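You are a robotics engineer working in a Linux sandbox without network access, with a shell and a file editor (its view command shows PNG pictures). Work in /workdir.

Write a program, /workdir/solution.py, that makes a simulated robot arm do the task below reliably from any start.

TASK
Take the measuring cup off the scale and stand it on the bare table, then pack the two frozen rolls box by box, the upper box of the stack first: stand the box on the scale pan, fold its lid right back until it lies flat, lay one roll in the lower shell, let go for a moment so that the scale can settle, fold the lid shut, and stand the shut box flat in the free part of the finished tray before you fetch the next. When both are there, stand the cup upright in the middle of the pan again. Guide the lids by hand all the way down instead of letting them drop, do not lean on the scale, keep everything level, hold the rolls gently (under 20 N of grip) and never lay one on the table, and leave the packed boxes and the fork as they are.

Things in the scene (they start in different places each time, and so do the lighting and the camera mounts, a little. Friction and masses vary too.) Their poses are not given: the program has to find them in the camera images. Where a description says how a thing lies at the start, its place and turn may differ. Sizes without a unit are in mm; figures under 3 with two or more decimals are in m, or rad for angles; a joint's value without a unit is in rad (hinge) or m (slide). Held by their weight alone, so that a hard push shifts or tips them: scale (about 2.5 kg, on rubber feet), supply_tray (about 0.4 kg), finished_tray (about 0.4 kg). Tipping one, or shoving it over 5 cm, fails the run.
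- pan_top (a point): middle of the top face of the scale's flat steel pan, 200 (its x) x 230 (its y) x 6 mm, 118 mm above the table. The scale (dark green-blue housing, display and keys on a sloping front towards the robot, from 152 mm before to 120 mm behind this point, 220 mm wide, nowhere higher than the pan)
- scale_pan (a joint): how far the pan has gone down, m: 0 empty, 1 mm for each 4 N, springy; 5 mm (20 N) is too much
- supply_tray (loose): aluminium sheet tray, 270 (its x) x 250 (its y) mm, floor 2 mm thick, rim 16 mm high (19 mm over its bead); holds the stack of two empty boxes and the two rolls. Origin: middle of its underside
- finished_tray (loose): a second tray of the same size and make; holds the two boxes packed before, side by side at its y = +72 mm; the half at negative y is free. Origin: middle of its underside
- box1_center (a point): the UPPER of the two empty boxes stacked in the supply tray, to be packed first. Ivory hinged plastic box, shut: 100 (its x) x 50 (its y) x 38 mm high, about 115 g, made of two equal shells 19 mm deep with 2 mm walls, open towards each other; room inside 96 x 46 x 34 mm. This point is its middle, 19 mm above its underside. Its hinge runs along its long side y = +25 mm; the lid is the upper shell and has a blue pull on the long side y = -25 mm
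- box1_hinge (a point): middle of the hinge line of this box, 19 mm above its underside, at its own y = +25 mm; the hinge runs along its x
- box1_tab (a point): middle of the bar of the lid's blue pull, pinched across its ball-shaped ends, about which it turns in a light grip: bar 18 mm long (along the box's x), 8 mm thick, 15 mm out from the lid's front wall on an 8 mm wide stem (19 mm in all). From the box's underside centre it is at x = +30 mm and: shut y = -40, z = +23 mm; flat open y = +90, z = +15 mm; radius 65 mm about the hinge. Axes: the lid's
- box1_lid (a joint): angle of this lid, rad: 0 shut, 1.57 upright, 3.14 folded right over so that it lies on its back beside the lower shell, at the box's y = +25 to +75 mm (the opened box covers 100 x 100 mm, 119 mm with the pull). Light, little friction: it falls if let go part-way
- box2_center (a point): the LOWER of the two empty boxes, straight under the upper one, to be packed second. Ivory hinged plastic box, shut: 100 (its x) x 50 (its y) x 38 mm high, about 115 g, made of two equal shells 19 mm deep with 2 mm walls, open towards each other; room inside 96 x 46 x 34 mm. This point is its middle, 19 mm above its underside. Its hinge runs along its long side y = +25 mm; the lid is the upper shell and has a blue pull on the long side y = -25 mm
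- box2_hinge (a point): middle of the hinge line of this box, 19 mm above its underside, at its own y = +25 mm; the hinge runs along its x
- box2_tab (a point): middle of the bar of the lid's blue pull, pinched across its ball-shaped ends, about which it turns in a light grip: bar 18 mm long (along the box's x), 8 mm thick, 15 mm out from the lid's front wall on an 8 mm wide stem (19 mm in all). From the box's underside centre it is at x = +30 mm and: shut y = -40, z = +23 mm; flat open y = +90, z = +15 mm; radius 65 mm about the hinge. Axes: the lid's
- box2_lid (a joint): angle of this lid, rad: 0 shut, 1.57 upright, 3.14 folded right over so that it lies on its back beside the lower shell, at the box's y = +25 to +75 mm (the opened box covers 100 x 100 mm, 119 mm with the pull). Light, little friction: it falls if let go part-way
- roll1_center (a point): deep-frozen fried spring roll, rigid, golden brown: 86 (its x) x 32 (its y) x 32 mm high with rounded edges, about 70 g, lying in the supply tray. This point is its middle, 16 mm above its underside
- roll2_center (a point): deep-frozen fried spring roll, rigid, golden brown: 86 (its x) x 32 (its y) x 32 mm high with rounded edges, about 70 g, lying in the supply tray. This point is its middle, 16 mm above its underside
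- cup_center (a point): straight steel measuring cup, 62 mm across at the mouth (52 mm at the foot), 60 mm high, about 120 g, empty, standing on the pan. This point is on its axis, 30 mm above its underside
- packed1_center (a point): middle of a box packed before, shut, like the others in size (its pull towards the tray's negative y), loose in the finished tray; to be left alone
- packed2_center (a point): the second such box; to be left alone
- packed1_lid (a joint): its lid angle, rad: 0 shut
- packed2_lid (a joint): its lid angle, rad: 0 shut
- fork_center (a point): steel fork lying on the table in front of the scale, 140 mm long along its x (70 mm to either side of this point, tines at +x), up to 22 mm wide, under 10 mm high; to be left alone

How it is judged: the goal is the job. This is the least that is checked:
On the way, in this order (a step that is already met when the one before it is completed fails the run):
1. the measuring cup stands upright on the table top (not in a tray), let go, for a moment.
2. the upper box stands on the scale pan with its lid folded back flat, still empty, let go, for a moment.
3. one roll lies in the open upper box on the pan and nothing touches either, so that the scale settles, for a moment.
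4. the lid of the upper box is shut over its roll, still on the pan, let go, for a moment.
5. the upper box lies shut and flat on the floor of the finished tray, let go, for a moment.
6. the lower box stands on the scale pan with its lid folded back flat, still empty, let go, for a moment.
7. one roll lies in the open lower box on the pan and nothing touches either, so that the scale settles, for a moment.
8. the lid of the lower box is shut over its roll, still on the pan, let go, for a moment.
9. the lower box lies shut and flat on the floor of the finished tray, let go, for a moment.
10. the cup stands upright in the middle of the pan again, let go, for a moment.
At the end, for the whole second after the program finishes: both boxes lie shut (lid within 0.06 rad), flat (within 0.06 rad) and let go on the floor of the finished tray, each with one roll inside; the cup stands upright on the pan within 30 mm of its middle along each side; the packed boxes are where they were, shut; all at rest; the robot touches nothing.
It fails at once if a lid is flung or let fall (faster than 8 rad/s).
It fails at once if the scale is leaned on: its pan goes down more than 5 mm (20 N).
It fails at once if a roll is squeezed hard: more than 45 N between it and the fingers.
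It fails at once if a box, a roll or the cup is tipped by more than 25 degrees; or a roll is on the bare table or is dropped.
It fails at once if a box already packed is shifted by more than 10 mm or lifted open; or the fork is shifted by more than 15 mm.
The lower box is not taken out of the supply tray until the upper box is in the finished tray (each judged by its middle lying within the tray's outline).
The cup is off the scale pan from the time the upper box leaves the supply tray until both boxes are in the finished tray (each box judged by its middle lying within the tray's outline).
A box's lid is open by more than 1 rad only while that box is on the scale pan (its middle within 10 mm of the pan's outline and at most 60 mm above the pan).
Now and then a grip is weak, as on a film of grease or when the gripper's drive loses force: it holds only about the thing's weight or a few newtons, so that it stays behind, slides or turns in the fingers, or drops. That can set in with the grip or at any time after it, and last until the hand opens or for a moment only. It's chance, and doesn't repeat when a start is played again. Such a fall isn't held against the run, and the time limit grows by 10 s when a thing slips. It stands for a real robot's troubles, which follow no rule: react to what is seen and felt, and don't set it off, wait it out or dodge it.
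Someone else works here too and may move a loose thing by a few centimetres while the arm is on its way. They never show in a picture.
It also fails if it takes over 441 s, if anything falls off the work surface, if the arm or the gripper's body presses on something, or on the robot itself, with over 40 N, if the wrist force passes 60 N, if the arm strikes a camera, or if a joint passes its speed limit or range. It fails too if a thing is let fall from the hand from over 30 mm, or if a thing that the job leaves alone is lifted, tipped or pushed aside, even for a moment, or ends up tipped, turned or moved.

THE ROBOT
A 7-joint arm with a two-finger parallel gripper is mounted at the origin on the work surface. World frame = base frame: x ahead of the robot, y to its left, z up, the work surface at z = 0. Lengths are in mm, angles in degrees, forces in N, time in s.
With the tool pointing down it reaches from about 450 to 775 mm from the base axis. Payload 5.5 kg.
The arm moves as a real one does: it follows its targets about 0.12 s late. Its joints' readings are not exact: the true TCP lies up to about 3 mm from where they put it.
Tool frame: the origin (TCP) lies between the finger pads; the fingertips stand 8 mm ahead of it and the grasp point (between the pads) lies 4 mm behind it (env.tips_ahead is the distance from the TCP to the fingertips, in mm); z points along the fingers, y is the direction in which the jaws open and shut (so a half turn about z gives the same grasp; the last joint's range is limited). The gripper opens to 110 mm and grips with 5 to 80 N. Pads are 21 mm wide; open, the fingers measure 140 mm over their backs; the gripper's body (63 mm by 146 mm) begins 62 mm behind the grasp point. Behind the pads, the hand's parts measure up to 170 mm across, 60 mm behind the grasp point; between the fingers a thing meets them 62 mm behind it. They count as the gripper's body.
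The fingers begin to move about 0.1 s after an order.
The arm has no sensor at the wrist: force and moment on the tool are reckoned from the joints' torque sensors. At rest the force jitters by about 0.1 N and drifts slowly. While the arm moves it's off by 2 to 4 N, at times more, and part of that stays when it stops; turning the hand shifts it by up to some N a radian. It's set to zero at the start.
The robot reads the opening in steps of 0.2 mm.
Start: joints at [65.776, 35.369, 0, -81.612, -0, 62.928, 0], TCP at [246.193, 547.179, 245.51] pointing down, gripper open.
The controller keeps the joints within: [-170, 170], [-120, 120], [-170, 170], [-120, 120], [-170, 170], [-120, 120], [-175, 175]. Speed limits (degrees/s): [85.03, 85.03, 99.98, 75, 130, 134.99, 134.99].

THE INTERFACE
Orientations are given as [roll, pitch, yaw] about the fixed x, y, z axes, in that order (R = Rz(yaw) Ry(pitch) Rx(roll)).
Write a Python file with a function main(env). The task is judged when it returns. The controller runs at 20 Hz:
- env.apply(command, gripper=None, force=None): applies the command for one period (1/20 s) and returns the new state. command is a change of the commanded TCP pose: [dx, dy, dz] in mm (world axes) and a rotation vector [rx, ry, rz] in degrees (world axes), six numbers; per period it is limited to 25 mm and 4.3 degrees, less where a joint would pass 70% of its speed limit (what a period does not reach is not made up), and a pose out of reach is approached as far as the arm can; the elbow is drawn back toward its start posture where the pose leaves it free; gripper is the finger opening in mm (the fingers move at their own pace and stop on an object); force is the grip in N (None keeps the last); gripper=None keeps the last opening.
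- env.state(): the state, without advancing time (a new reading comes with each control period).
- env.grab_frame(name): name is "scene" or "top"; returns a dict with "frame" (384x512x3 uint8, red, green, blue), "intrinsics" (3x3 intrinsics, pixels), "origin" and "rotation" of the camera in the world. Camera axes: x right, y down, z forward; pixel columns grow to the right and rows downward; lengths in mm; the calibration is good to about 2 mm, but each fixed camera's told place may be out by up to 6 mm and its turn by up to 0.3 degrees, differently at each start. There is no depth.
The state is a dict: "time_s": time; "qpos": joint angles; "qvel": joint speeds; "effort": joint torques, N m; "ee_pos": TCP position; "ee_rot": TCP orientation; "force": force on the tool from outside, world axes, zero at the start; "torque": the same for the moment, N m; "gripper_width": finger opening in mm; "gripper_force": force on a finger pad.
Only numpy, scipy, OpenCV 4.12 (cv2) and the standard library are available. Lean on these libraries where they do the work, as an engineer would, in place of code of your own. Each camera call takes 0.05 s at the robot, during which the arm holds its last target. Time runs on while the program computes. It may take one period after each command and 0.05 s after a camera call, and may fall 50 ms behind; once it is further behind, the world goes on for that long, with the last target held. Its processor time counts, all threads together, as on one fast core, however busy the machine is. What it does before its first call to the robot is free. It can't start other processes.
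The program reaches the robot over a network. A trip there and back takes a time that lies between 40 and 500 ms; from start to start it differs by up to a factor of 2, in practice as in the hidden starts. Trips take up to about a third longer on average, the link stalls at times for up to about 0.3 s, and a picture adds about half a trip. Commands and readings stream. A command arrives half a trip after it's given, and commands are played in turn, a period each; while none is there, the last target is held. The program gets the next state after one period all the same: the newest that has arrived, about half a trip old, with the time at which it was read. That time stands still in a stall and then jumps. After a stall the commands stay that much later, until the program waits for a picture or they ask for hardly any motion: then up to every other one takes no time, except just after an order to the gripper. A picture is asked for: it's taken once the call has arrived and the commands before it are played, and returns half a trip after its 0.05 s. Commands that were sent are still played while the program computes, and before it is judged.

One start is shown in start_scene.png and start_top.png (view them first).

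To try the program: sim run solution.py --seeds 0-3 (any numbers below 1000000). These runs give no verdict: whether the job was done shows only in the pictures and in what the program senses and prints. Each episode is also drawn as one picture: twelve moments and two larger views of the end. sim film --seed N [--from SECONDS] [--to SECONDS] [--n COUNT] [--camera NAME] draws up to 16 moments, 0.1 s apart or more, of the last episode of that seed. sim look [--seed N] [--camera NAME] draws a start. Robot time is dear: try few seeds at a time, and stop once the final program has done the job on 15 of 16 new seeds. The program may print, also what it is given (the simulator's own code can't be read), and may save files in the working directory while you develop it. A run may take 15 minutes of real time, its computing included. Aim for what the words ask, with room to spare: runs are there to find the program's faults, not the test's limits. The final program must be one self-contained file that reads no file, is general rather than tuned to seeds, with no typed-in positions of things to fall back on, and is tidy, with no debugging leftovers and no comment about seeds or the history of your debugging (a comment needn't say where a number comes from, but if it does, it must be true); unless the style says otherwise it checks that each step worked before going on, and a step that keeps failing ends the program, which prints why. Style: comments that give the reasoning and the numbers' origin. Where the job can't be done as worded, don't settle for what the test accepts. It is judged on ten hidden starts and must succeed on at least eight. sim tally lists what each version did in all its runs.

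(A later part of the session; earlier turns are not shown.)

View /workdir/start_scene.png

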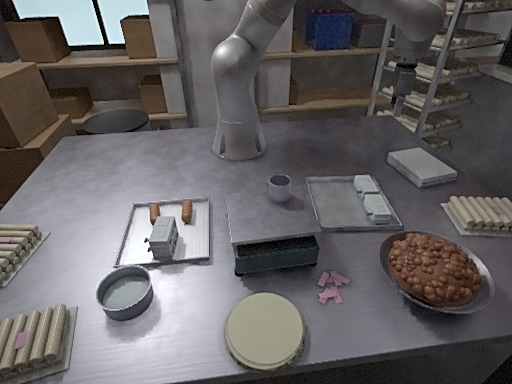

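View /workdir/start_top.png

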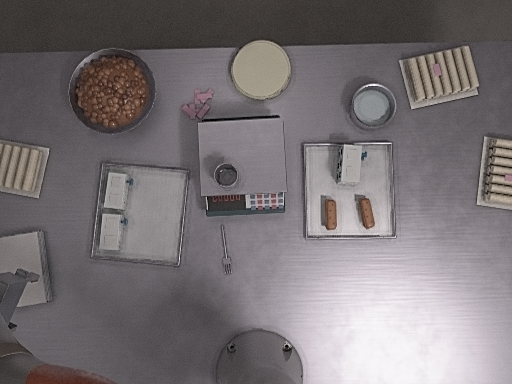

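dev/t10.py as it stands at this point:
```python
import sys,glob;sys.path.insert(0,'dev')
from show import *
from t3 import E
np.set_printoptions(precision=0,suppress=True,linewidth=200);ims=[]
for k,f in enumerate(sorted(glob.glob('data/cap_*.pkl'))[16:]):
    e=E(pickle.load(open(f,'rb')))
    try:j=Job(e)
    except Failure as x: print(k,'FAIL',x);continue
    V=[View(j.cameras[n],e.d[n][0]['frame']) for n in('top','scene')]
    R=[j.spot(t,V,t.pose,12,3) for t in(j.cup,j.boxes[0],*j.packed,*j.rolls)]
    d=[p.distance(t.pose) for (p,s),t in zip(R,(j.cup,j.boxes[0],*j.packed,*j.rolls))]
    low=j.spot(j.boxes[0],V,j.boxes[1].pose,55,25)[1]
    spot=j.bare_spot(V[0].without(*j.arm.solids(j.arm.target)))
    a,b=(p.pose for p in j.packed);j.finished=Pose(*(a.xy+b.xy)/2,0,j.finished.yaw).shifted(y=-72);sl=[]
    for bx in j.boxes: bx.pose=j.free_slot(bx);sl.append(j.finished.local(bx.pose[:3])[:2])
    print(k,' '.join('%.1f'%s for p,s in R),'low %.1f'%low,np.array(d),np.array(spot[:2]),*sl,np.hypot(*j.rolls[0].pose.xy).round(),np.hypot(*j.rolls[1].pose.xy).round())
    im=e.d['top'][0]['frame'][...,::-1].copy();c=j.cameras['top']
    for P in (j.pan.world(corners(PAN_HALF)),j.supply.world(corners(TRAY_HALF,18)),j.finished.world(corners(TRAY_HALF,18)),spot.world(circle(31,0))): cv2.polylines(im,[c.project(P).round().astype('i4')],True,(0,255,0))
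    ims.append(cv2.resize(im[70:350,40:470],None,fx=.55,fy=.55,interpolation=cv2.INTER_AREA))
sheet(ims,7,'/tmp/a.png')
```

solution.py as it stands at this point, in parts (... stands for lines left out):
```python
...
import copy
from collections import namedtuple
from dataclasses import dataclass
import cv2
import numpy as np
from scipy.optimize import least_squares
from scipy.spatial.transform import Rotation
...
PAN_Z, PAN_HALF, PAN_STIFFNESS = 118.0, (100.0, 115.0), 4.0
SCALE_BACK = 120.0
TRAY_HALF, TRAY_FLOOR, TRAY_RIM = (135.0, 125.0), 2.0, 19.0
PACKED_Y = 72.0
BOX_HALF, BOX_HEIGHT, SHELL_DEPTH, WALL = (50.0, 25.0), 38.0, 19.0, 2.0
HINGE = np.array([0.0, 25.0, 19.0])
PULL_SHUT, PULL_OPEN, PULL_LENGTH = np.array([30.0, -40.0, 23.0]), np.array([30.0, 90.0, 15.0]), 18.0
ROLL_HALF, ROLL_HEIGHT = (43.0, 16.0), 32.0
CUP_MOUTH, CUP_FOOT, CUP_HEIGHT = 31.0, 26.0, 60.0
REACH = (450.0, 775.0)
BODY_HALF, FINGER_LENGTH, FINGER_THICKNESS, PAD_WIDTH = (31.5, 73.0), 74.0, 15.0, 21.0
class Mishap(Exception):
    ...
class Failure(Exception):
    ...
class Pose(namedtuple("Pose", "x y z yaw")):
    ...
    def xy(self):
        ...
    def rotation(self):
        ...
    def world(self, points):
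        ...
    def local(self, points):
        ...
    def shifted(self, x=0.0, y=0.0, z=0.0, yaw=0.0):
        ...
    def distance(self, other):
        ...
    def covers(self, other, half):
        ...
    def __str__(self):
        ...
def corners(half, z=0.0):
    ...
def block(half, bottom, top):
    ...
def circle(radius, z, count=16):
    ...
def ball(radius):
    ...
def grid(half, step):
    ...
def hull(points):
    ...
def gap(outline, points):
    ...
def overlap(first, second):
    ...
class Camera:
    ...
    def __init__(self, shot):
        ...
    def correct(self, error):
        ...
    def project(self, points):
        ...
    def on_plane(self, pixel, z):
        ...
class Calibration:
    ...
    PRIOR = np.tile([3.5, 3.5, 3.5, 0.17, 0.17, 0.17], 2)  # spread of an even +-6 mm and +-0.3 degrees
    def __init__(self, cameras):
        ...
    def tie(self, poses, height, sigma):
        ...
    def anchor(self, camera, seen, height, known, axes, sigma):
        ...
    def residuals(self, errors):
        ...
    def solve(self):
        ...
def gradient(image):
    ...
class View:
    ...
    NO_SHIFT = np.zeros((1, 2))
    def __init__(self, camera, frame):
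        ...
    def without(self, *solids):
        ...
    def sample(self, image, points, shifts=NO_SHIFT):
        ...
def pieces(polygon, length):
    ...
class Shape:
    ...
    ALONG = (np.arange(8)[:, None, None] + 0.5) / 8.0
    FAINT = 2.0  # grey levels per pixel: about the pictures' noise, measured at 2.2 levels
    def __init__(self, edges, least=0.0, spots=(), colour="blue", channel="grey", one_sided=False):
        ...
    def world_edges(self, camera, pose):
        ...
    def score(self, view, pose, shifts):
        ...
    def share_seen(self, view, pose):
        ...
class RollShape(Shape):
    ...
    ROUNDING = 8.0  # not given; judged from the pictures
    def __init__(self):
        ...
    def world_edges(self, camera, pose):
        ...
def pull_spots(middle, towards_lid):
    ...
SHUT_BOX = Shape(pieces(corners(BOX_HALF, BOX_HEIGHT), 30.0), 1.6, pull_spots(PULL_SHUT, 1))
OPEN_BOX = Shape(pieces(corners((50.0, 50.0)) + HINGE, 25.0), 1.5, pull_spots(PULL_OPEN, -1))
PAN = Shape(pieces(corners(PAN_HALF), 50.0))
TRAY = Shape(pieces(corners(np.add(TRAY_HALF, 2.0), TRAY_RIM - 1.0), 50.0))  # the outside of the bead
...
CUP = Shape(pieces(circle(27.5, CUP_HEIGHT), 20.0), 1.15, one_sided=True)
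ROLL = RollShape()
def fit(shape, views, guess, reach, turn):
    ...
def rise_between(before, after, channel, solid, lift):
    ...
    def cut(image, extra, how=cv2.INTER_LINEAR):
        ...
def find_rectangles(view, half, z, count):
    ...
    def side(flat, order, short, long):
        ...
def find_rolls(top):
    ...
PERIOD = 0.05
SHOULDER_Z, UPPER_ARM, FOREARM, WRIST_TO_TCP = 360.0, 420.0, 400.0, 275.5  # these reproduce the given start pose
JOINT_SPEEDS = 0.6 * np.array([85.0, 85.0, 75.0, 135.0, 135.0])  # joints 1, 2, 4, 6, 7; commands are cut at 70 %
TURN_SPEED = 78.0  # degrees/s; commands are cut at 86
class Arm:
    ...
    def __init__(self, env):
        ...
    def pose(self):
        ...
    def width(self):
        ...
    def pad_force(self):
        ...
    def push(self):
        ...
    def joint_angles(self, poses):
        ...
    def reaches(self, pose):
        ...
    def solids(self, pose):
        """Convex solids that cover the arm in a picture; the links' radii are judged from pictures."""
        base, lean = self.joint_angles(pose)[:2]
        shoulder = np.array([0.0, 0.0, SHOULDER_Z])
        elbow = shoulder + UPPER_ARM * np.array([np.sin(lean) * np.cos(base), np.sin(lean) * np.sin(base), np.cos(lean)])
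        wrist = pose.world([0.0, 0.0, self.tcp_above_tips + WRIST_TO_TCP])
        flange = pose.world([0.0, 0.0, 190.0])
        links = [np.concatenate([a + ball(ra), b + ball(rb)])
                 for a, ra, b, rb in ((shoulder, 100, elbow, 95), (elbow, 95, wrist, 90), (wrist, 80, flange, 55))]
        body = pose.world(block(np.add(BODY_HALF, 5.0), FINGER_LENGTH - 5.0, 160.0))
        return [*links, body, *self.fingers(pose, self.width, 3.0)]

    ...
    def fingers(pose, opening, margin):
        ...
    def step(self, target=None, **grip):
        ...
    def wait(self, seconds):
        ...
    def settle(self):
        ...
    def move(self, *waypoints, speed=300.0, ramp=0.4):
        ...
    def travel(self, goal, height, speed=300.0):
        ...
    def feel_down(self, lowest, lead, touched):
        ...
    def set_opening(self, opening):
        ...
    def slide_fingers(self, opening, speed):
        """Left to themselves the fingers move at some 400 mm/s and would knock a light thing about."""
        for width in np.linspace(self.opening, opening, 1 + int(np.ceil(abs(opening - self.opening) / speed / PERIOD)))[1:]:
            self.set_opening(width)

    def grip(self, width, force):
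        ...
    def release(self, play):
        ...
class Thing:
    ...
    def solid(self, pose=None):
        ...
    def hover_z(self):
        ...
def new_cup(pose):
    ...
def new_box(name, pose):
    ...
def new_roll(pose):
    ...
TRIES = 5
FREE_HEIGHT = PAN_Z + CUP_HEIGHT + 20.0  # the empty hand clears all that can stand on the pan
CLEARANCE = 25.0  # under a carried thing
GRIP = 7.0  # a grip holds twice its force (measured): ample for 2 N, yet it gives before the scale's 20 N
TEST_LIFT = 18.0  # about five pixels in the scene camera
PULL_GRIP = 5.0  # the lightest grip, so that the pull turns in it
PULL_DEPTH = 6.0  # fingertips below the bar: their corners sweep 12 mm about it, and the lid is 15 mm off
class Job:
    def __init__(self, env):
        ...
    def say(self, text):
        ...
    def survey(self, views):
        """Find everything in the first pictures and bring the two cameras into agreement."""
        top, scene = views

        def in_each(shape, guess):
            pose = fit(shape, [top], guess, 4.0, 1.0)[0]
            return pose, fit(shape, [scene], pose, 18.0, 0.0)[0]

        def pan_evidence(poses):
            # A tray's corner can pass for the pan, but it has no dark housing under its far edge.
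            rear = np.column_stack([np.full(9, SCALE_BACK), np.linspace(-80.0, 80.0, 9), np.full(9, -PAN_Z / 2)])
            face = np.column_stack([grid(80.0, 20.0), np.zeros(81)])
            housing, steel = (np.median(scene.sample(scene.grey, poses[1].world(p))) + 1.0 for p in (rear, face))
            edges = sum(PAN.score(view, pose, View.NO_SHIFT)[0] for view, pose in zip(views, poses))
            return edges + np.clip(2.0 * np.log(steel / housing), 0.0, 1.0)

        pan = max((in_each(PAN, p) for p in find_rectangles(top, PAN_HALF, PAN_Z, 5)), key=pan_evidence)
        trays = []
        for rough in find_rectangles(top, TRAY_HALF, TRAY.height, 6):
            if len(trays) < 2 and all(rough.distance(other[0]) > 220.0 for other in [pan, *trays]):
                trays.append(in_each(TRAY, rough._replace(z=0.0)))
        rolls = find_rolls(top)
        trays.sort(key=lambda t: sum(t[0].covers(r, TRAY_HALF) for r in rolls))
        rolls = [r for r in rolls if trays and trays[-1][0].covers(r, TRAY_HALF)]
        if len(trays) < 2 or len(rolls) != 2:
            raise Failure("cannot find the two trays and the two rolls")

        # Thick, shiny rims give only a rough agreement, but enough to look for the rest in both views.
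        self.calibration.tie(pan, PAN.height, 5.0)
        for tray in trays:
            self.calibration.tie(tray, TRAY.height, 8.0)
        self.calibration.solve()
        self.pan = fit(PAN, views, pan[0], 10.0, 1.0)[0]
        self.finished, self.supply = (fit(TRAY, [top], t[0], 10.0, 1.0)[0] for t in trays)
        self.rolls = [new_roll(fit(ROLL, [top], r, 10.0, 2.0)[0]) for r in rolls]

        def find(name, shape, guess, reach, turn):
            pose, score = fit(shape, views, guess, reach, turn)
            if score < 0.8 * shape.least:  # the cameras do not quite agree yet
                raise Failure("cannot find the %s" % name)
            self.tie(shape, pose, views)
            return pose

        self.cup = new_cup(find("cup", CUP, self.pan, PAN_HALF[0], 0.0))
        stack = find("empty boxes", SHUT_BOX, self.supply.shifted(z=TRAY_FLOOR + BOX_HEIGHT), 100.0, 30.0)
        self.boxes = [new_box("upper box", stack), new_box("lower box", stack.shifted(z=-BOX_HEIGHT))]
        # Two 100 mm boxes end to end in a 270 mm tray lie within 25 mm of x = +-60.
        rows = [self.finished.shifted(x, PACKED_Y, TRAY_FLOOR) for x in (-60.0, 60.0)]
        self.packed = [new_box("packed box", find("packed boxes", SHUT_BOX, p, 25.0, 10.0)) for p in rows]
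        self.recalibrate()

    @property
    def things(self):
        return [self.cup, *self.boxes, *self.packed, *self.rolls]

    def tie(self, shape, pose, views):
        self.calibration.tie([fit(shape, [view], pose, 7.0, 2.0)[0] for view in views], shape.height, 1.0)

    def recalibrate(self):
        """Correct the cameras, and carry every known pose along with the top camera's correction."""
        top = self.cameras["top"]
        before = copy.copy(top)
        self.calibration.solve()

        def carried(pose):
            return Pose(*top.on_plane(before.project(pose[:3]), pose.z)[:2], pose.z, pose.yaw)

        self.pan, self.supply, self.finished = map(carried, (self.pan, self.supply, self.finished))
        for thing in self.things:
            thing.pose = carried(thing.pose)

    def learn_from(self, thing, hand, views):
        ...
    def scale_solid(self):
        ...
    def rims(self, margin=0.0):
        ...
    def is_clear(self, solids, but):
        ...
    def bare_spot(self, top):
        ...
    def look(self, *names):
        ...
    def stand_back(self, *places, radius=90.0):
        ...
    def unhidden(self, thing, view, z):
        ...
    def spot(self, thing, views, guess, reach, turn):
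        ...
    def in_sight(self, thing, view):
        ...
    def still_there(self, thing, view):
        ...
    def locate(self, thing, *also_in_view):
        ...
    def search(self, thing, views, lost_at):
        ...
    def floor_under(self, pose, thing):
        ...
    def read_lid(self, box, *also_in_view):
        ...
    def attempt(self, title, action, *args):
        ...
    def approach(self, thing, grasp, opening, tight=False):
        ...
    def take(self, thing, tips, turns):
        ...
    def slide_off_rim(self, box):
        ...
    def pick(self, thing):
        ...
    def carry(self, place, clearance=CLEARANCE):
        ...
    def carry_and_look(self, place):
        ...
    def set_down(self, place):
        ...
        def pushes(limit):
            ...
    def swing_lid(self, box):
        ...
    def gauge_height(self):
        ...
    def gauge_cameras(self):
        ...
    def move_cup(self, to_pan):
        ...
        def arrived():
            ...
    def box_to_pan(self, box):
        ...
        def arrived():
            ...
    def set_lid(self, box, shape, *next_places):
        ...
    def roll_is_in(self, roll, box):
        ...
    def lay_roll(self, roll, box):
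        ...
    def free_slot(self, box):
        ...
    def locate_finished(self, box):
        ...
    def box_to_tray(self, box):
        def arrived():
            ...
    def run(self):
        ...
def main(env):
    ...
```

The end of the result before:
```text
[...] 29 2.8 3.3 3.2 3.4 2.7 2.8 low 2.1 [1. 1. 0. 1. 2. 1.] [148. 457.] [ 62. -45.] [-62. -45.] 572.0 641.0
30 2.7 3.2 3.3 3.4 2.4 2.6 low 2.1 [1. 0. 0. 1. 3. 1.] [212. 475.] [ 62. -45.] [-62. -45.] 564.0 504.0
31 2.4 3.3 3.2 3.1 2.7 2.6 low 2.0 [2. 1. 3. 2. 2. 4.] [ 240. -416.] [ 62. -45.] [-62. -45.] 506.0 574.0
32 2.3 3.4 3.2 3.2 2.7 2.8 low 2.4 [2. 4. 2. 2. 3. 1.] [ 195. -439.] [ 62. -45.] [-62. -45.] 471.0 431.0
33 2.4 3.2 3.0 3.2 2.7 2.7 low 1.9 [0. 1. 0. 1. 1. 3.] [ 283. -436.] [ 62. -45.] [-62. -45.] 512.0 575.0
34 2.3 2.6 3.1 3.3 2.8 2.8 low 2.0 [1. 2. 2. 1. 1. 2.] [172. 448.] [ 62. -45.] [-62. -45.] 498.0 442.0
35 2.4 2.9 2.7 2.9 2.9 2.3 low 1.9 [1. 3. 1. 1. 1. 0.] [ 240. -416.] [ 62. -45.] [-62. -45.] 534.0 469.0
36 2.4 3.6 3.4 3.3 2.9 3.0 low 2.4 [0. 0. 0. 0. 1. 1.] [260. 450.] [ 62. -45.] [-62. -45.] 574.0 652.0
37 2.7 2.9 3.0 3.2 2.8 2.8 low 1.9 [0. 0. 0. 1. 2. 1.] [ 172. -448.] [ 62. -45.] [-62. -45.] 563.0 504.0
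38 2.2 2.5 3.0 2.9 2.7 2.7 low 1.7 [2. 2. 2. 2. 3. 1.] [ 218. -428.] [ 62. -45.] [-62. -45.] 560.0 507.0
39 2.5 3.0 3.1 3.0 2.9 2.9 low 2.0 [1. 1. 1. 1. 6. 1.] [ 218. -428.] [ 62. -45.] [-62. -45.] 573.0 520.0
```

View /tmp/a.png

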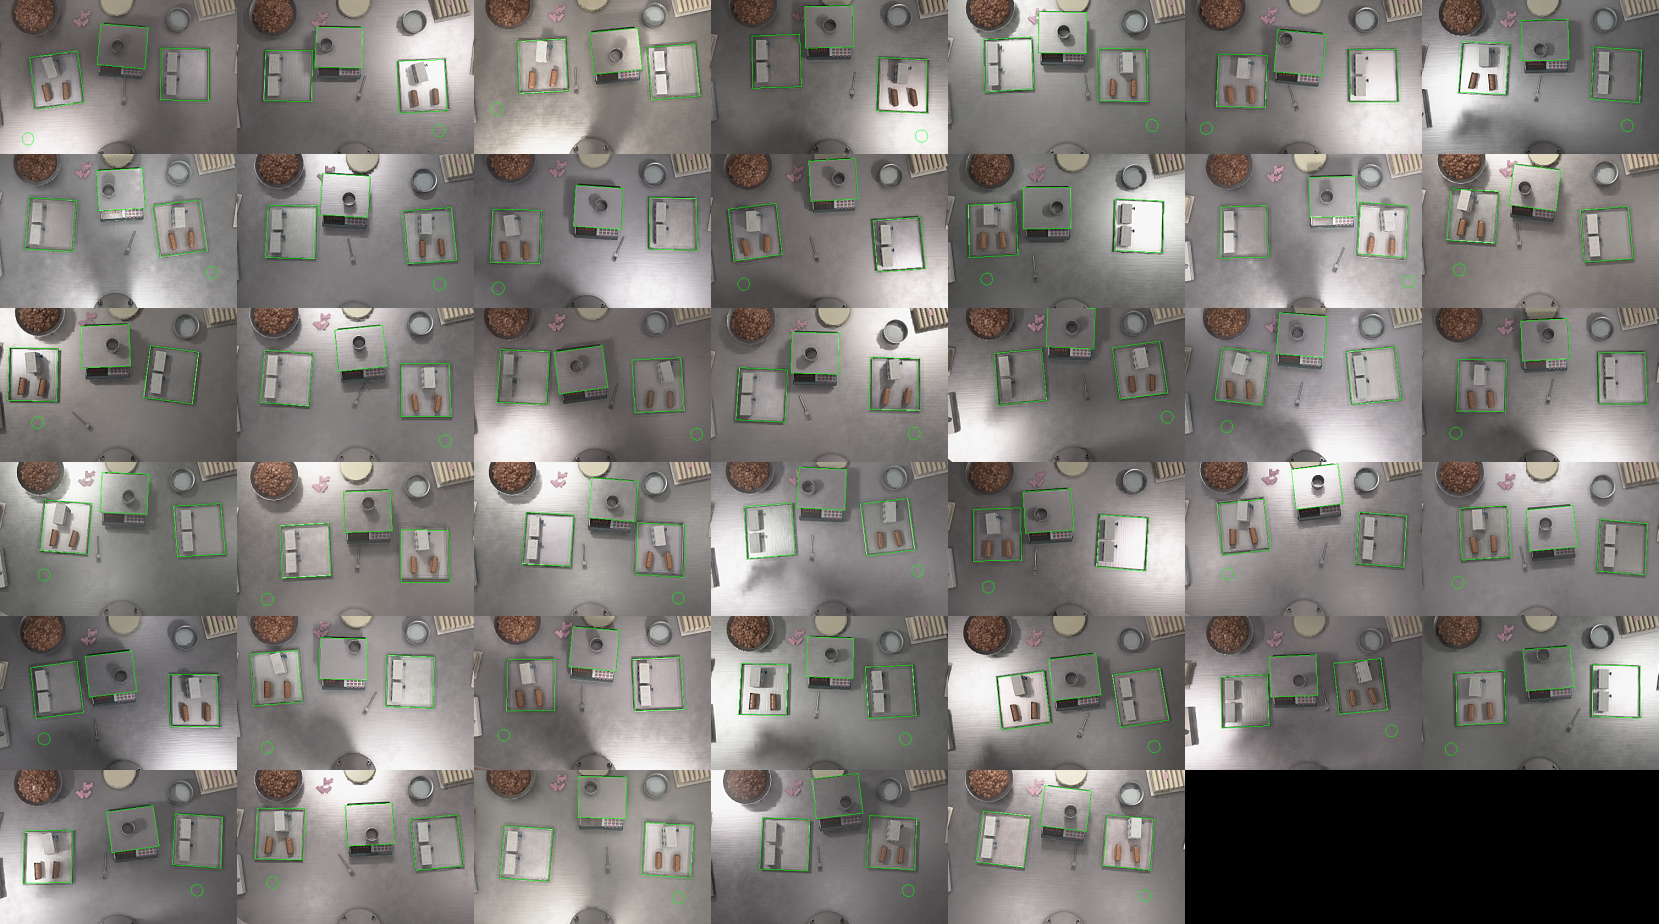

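```bash
cd /workdir; python3 - <<'E'
exec(open('dev/ed.py').read())
rep('''            self.tie(shape, pose, views)
''','''            self.calibration.tie([fit(shape, [view], pose, 10.0, 2.0)[0] for view in views], shape.height, 1.0)
''')
between('    def tie(self, shape, pose, views):','    def recalibrate','')
rep('''for p in rows]
        self.recalibrate()
''','''for p in rows]
        self.recalibrate()
        for thing in (self.cup, self.boxes[0], *self.packed):
            thing.pose = self.spot(thing, views, thing.pose, 12.0, 3.0)[0]
        self.boxes[1].pose = self.boxes[0].pose.shifted(z=-BOX_HEIGHT)
''')
rep('< 118.0','< 119.2')
rep('''        elbow = shoulder + UPPER_ARM * np.array([np.sin(lean) * np.cos(base), np.sin(lean) * np.sin(base), np.cos(lean)])
''','''        elbow = shoulder + Rotation.from_euler("yz", [lean, base]).apply([0.0, 0.0, UPPER_ARM])
''')
rep('''        for width in np.linspace(self.opening, opening, 1 + int(np.ceil(abs(opening - self.opening) / speed / PERIOD)))[1:]:
''','''        count = int(np.ceil(abs(opening - self.opening) / speed / PERIOD))
        for width in np.linspace(self.opening, opening, count + 1)[1:]:
''')
save()
E
python3 dev/t10.py | awk '{print}' | sed -n '15p;26p;33p'; python3 dev/t10.py | grep -c FAIL; sed -n '1,40p;395,420p' solution.py; sed -n '/# ----- handling/,$p' solution.py
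```

```text
14 2.5 3.5 3.4 3.3 2.8 2.7 low 2.3 [0. 0. 0. 0. 1. 2.] [240. 416.] [ 62. -45.] [-62. -45.] 575.0 652.0
25 2.3 2.9 3.2 3.1 2.7 2.7 low 1.8 [0. 0. 0. 0. 4. 1.] [218. 428.] [ 62. -45.] [-62. -45.] 596.0 528.0
32 2.3 3.4 3.2 3.2 2.8 2.8 low 2.4 [0. 0. 0. 0. 2. 1.] [ 195. -439.] [ 62. -45.] [-62. -45.] 471.0 431.0
0
"""Pack two frozen rolls into hinged boxes on a scale.

Seeing: things are found by fitting their known outlines to both cameras' pictures. The cameras'
told poses may be some 10 mm out at the table, more than a roll has play in its box, so they are
corrected against each other and against things the jaws have centred (the cup in x, a box in y).

Moving: the tool always points down. Each grasp is preceded by a last look from just above the
thing (someone may have moved it), each lift is checked by eye, and things are set down by feel.
A step that goes wrong is tried again after a fresh look; one that keeps failing ends the program.

Lengths are in mm, angles in degrees, forces in N.
"""
import copy
from collections import namedtuple
from dataclasses import dataclass

import cv2
import numpy as np
from scipy.optimize import least_squares
from scipy.spatial.transform import Rotation

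# ---------------------------------------------------------------------------
# Sizes from the task description
# ---------------------------------------------------------------------------
PAN_Z, PAN_HALF, PAN_STIFFNESS = 118.0, (100.0, 115.0), 4.0
SCALE_BACK = 120.0
TRAY_HALF, TRAY_FLOOR, TRAY_RIM = (135.0, 125.0), 2.0, 19.0
PACKED_Y = 72.0
BOX_HALF, BOX_HEIGHT, SHELL_DEPTH, WALL = (50.0, 25.0), 38.0, 19.0, 2.0
HINGE = np.array([0.0, 25.0, 19.0])
PULL_SHUT, PULL_OPEN, PULL_LENGTH = np.array([30.0, -40.0, 23.0]), np.array([30.0, 90.0, 15.0]), 18.0
ROLL_HALF, ROLL_HEIGHT = (43.0, 16.0), 32.0
CUP_MOUTH, CUP_FOOT, CUP_HEIGHT = 31.0, 26.0, 60.0
REACH = (450.0, 775.0)
BODY_HALF, FINGER_LENGTH, FINGER_THICKNESS, PAD_WIDTH = (31.5, 73.0), 74.0, 15.0, 21.0


class Mishap(Exception):
    """A try went wrong; a fresh look and another try may mend it."""

JOINT_SPEEDS = 0.6 * np.array([85.0, 85.0, 75.0, 135.0, 135.0])  # joints 1, 2, 4, 6, 7; commands are cut at 70 %
TURN_SPEED = 78.0  # degrees/s; commands are cut at 86


class Arm:
    """Moves the fingertips' middle, tool down. A pose's yaw is the heading: at 0 the jaws close along y."""

    def __init__(self, env):
        self.env, self.state = env, env.state()
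        self.tcp_above_tips = env.tips_ahead  # as the joints report it; corrected by touching the pan
        self.turn = Rotation.from_euler("xyz", self.state["ee_rot"], degrees=True)
        self.target = self.pose
        self.opening = self.width
        self.held_width = None
        self.periods = 0

    @property
    def pose(self):
        x, y, z = self.state["ee_pos"]
        return Pose(x, y, z - self.tcp_above_tips, self.state["ee_rot"][2] % 360.0 - 180.0)

    @property
    def width(self):
        return self.state["gripper_width"]

    @property
    # ----- handling -----

    def attempt(self, title, action, *args):
        """Run a step until it has worked; each step starts with a fresh look."""
        arm = self.arm
        for _ in range(TRIES):
            try:
                action(*args)
                return self.say(title)
            except Mishap as mishap:
                self.say("(%s) %s" % (title, mishap))
            if self.held and arm.held_width:  # still in the hand: back to where it came from
                try:
                    self.carry(self.held[0].pose)
                    self.set_down(self.held[0].pose)
                except Mishap as mishap:
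                    self.say("(%s) %s" % (title, mishap))
            if self.held:
                self.held, self.lost_at = None, [arm.pose._replace(z=PAN_Z / 2)]
            arm.release(12.0)
            arm.move(arm.target._replace(z=max(arm.target.z, FREE_HEIGHT)), speed=150.0)
        raise Failure("'%s' failed %d times" % (title, TRIES))

    def approach(self, thing, grasp, opening, tight=False):
        """Hover just above a thing, make sure that nobody has moved it, and go down round it."""
        arm = self.arm
        above = grasp._replace(z=thing.hover_z)
        # With the jaws along x the hand's long side would hide the thing from the scene camera: keep behind it.
        hover = above._replace(x=above.x - 40.0) if abs(grasp.yaw) > 45.0 and thing.pose.z >= PAN_Z else above
        arm.set_opening(opening)
        arm.travel(hover, FREE_HEIGHT)
        if not self.still_there(thing, *self.look("scene")):
            supposed = thing.pose
            if thing.shape is OPEN_BOX:
                self.read_lid(thing)
            else:
                self.locate(thing)
            if thing.pose.distance(supposed) > 4.0 or abs(thing.pose.yaw - supposed.yaw) > 4.0:
                raise Mishap("the %s has moved" % thing.name)
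            arm.travel(above, FREE_HEIGHT)

        # Readings come too late to stop a quick descent, so halt with the fingertips a hair below
        # its top: should one have come down on it after all, that is felt at a harmless force.
        arm.move(above, grasp._replace(z=thing.solid()[:, 2].max() - 0.8), speed=80.0, ramp=0.3)
        arm.settle()
        arm.wait(0.15)
        if arm.pad_force > 0.3 or tight and arm.feel_down(grasp.z, 1.2, lambda: arm.pad_force > 0.3):
            raise Mishap("something is in the fingers' way beside the %s" % thing.name)
        arm.move(grasp, speed=80.0, ramp=0.3)

    def take(self, thing, tips, turns):
        """Grip a thing, fingertips `tips` above its underside, with the first turn of the hand that has room.

        A turn of 0 takes it across its width, 90 across its length.
        """
        arm, options = self.arm, []
        for turn in turns:
            hold = Pose(0.0, 0.0, tips, turn if thing.pose.yaw < 20.0 else -turn)  # within joint 7's range
            grasp, width = thing.pose.shifted(*hold), 2.0 * thing.half[0 if turn else 1]
            if self.is_clear([grasp.world(block(np.add(BODY_HALF, 5.0), FINGER_LENGTH - 5.0, 160.0))], thing):
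                for opening in np.minimum([width + thing.play, width + 14.0], 110.0):
                    tight = not self.is_clear([np.concatenate(arm.fingers(grasp, opening, 2.0))], thing)
                    options.append((tight, hold, grasp, width, opening))
        if not options:
            raise Failure("the %s lies too close to the scale for the hand" % thing.name)
        tight, hold, grasp, width, opening = min(options, key=lambda option: option[0])
        self.approach(thing, grasp, opening, tight)
        arm.grip(width, GRIP)
        self.held = (thing, hold)

    def slide_off_rim(self, box):
        """A box that lies against a tray's rim leaves a finger no room: take it above the rim and draw it clear."""
        room = np.concatenate(self.arm.fingers(box.pose.shifted(z=box.tips), 2.0 * box.half[1] + 14.0, 2.0))
        if box.pose.z > TRAY_FLOOR or not any(overlap(room, rim) for rim in self.rims(4.0)):
            return
        tray = min(self.supply, self.finished, key=box.pose.distance)
        way = (tray.xy - box.pose.xy) * (1.0 if tray.covers(box.pose, TRAY_HALF) else -1.0)
        dx, dy = 35.0 * way / np.linalg.norm(way)
        self.take(box, TRAY_RIM + 3.0 - box.pose.z, (0.0,))
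        here, self.held = self.arm.target, None
        self.arm.move(here._replace(x=here.x + dx, y=here.y + dy), speed=30.0)
        self.arm.release(12.0)
        self.locate(box)

    def pick(self, thing):
        """Take a thing and make sure that it comes along."""
        arm = self.arm
        if thing.shape is SHUT_BOX:
            self.slide_off_rim(thing)
        self.take(thing, thing.tips, (0.0, 90.0))

        # The force reading is too rough to weigh 1 N, so see whether the thing comes along.
        before, = self.look("scene")
        arm.step()
        if arm.pad_force < 0.8 * GRIP:
            self.held = None
            raise Mishap("the grip on the %s has gone weak" % thing.name)
        arm.move(arm.target.shifted(z=TEST_LIFT), speed=40.0, ramp=0.3)
        if thing.shape is SHUT_BOX and thing.pose.z <= TRAY_FLOOR:
            before = before.without(*self.rims(5.0))  # a bright rim before its foot would pin the match
        rise = rise_between(self.unhidden(thing, before, thing.pose.z), *self.look("scene"),
                            thing.shape.channel, thing.solid(), TEST_LIFT)
        # Weak grips come by chance: the same complaint about one thing a third time is the picture's fault.
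        lagging = rise < TEST_LIFT - 6.0 and thing.doubts < 2
        if lagging or arm.pad_force < 0.8 * GRIP:
            thing.doubts += lagging
            self.set_down(thing.pose)
            raise Mishap("the %s is not held fast" % thing.name)
        thing.doubts = 0

    def carry(self, place, clearance=CLEARANCE):
        """Bring what is held to just above a place, passing over the pan and an open box on it."""
        thing, hold = self.held
        height = PAN_Z + CLEARANCE + hold.z + (SHELL_DEPTH if thing.shape is ROLL else 0.0)
        self.arm.travel(place.shifted(*hold).shifted(z=clearance), height, 250.0)

    def carry_and_look(self, place):
        """Carry to above a place, high enough to clear a box that has been pushed there; the scene view."""
        clearance = BOX_HEIGHT + 7.0
        self.carry(place, clearance)
        return self.look("scene")[0].without(self.held[0].solid(place.shifted(z=clearance)))

    def set_down(self, place):
        """Lower what is held until it lands, let go and rise clear; returns the hand's pose at the place.

        The last stretch is done by feel, in case the thing has slid down in the fingers.
        """
        (thing, hold), arm = self.held, self.arm
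        hand = place.shifted(*hold)
        arm.settle()
        free = arm.push
        if arm.target.z > hand.z + CLEARANCE + 1.0:
            arm.move(hand.shifted(z=CLEARANCE), speed=60.0, ramp=0.3)
            arm.settle()
        history = [arm.push]

        def pushes(limit):
            # The force wanders by 1 to 2 N in a slow descent, so compare with its recent level.
            # Against the level at rest, which it leaves by up to 4 N, only a hard push is certain.
            history.append(arm.push)
            return min(history[-2:]) > min(np.median(history[-30:-2] or history[:1]) + limit, free + 7.0)

        # The springy pan gives 4 N for each mm of lead; on the table the arm gives 27 (measured).
        # High up the limit is stricter, since a false alarm there would let the thing fall.
        coarse, fine = (2.2, 0.8) if place.z >= PAN_Z else (2.0, 0.45)
        if not arm.feel_down(hand.z + 1.5, coarse, lambda: pushes(3.3)):
            arm.feel_down(hand.z - 2.0, fine, lambda: pushes(2.0))  # a greasy grip slides and feels nothing
        arm.step(hand._replace(z=arm.pose.z + 0.3))
        thing.pose, self.held = place, None
        arm.release(12.0)
        arm.move(hand._replace(z=thing.hover_z), speed=120.0, ramp=0.3)
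        return hand

    def swing_lid(self, box):
        """Pinch the pull by its ball ends and lead it half a turn round the hinge, from rest to rest.

        The hand does not turn (the pull turns between the pads), so the path depends on nothing
        but the box's heading and ends exactly where the lid comes to lie.
        """
        arm = self.arm
        pull, sense = (PULL_SHUT, -1.0) if box.shape is SHUT_BOX else (PULL_OPEN, 1.0)
        angles = sense * np.pi * (0.5 - 0.5 * np.cos(np.linspace(0.0, np.pi, 100)))  # 5 s, at most 1 rad/s
        points = HINGE + Rotation.from_rotvec(np.outer(angles, [1.0, 0.0, 0.0])).apply(pull - HINGE)
        path = [box.pose.shifted(*point, 90.0).shifted(z=-PULL_DEPTH) for point in points]
        self.approach(box, path[0], PULL_LENGTH + 24.0)
        arm.grip(PULL_LENGTH, PULL_GRIP)
        for pose in path:
            arm.step(pose)
        arm.wait(0.3)
        arm.release(14.0)
        arm.move(arm.target._replace(z=box.hover_z), speed=120.0, ramp=0.3)

    # ----- the steps -----

    def gauge_height(self):
        """Touch the pan lightly, away from the cup, to learn the error of the reported height."""
        arm = self.arm
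        spot = max((self.pan.shifted(x, y) for x, y, _ in corners((55.0, 70.0))), key=self.cup.pose.distance)
        arm.set_opening(0.0)
        arm.travel(spot._replace(z=PAN_Z + 5.0, yaw=90.0), FREE_HEIGHT)
        arm.settle()
        if not arm.feel_down(PAN_Z - 5.0, 1.0, lambda: arm.pad_force > 0.2):
            raise Mishap("no pan under the fingers")
        error = arm.pose.z + 2.0 * arm.pad_force / PAN_STIFFNESS - PAN_Z  # each finger bears half
        arm.tcp_above_tips += error
        arm.target = arm.target.shifted(z=-error)
        arm.move(arm.target._replace(z=FREE_HEIGHT))

    def gauge_cameras(self):
        """Grip the cup with the jaws along x and let go again, so that its x is known in the arm's terms.

        A little lift in between frees it from the pan's friction. The first box does the same for y.
        """
        if self.lost_at:
            self.locate(self.cup)
        self.take(self.cup, self.cup.tips, (90.0,))
        self.arm.move(self.arm.target.shifted(z=2.5), speed=20.0, ramp=0.2)
        hand = self.set_down(self.cup.pose)
        views = self.locate(self.cup, self.supply)
        if not self.learn_from(self.cup, hand, views):
            raise Mishap("the cup is not where the hand left it")
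        self.cup_spot = self.bare_spot(views[0])

    def move_cup(self, to_pan):
        cup, place = self.cup, self.pan if to_pan else self.cup_spot

        def arrived():
            return cup.pose.z == place.z and cup.pose.distance(place) < (12.0 if to_pan else 45.0)

        self.locate(cup)
        if not arrived():
            self.pick(cup)
            self.carry(place)
            self.set_down(place)
            self.locate(cup, *([] if to_pan else [self.supply]))
        if not arrived():
            raise Mishap("the cup stands off its place")

    def box_to_pan(self, box):
        place = self.pan.shifted(y=-HINGE[1])  # the opened box is then in the middle

        def arrived():
            return box.pose.z == PAN_Z and place.covers(box.pose, (35.0, 35.0))

        self.locate(box)
        if not (arrived() and self.y_gauged):
            self.pick(box)
            self.carry(place)
            hand = self.set_down(place)
            self.y_gauged |= self.learn_from(box, hand, self.locate(box)) and hand.yaw == place.yaw
        if not (arrived() and self.y_gauged):  # the pull leaves the fingers only 3 mm for errors in y
            raise Mishap("the box is not where the hand left it")

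    def set_lid(self, box, shape, *next_places):
        self.read_lid(box)
        if box.shape is not shape:
            self.swing_lid(box)
            self.read_lid(box, *next_places)
        if box.shape is not shape:
            raise Mishap("the lid has not followed the hand")

    def roll_is_in(self, roll, box):
        """The shell leaves a roll 5 mm of play lengthwise and 7 sideways; one on the rim lies further out."""
        views = self.read_lid(box)
        pose, score = fit(ROLL, views[:1], box.pose.shifted(z=WALL), 20.0, 20.0)
        x, y, _ = box.pose.local(pose[:3])
        skew = (ROLL_HALF[0] - ROLL.ROUNDING) * np.sin(np.radians(pose.yaw - box.pose.yaw))
        if score > ROLL.least:
            roll.pose = pose
        return score > ROLL.least and abs(x) < 7.0 and abs(y) + abs(skew) < 9.5

    def lay_roll(self, roll, box):
        self.set_lid(box, OPEN_BOX)
        if self.roll_is_in(roll, box):
            self.lost_at = []
            return
        self.locate(roll)
        self.pick(roll)
        # A millimetre towards the hinge keeps it clear of the lid's front wall as that swings down.
        bed = Pose(0.0, 1.0, WALL, 0.0)
        if not self.still_there(box, self.carry_and_look(box.pose.shifted(*bed))):
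            self.read_lid(box)
            self.carry(box.pose.shifted(*bed))
        self.set_down(box.pose.shifted(*bed))
        if not self.roll_is_in(roll, box):  # looking takes seconds, and the scale settles meanwhile
            raise Mishap("the roll does not lie in the shell")

    def free_slot(self, box):
        """A place in the finished tray's free half with room for the box and the opening fingers."""
        side = 1.0 if box is self.boxes[0] else -1.0
        offsets = sorted(grid(30.0, 5.0), key=np.linalg.norm)
        for x, y in [(s * 62.0 + dx, -45.0 + dy) for s in (side, -side) for dx, dy in offsets]:
            place = self.finished.shifted(x, y, TRAY_FLOOR)
            hand = place.shifted(z=box.tips)
            room = [place.world(block(np.add(BOX_HALF, 8.0), 1.0, BOX_HEIGHT)), box.solid(place),
                    hand.world(block(np.add(BODY_HALF, 8.0), FINGER_LENGTH, 160.0)), *self.arm.fingers(hand, 62.0, 8.0)]
            if self.arm.reaches(hand) and self.is_clear(room, box):
                return place
        raise Failure("no room in the finished tray")

    def locate_finished(self, box):
        """Look for what lies in the finished tray; the packed boxes mark it better than its shiny rim does."""
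        inside = [t for t in (*self.packed, *self.boxes) if t is not box and self.finished.covers(t.pose, TRAY_HALF)]
        for thing in inside:
            self.locate(thing, self.finished)
        first, second = (p.pose for p in self.packed)
        yaw = fit(TRAY, self.last_look[1][:1], self.finished, 50.0, 10.0)[0].yaw
        self.finished = Pose(*(first.xy + second.xy) / 2.0, 0.0, yaw).shifted(y=-PACKED_Y)
        return inside

    def box_to_tray(self, box):
        def arrived():
            self.locate(box, self.finished)
            inside = [self.finished.local(p)[:2] for p in box.solid()]
            return box.pose.z == TRAY_FLOOR and np.all(np.abs(inside) < TRAY_HALF)

        if arrived():
            return
        neighbours = self.locate_finished(box)
        self.pick(box)
        place = self.free_slot(box)
        view = self.carry_and_look(place)
        if not all([self.still_there(thing, view) for thing in neighbours if self.in_sight(thing, view)]):
            self.locate_finished(box)
            place = self.free_slot(box)
            self.carry(place)
        self.set_down(place)
        if not arrived():
            raise Mishap("the box does not stand in the finished tray")

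    def run(self):
        self.attempt("height gauged", self.gauge_height)
        self.attempt("cameras gauged", self.gauge_cameras)
        self.attempt("cup on the table", self.move_cup, False)
        for box, roll in zip(self.boxes, list(self.rolls)):
            self.attempt("%s on the pan" % box.name, self.box_to_pan, box)
            self.attempt("lid open", self.set_lid, box, OPEN_BOX, self.supply)
            self.attempt("roll in the box", self.lay_roll, roll, box)
            self.rolls.remove(roll)  # from here on it travels with its box
            self.attempt("lid shut", self.set_lid, box, SHUT_BOX, self.finished)
            self.attempt("%s in the finished tray" % box.name, self.box_to_tray, box)
        self.attempt("cup on the pan", self.move_cup, True)


def main(env):
    try:
        Job(env).run()
    except Failure as failure:
        print("Stopped:", failure)
```

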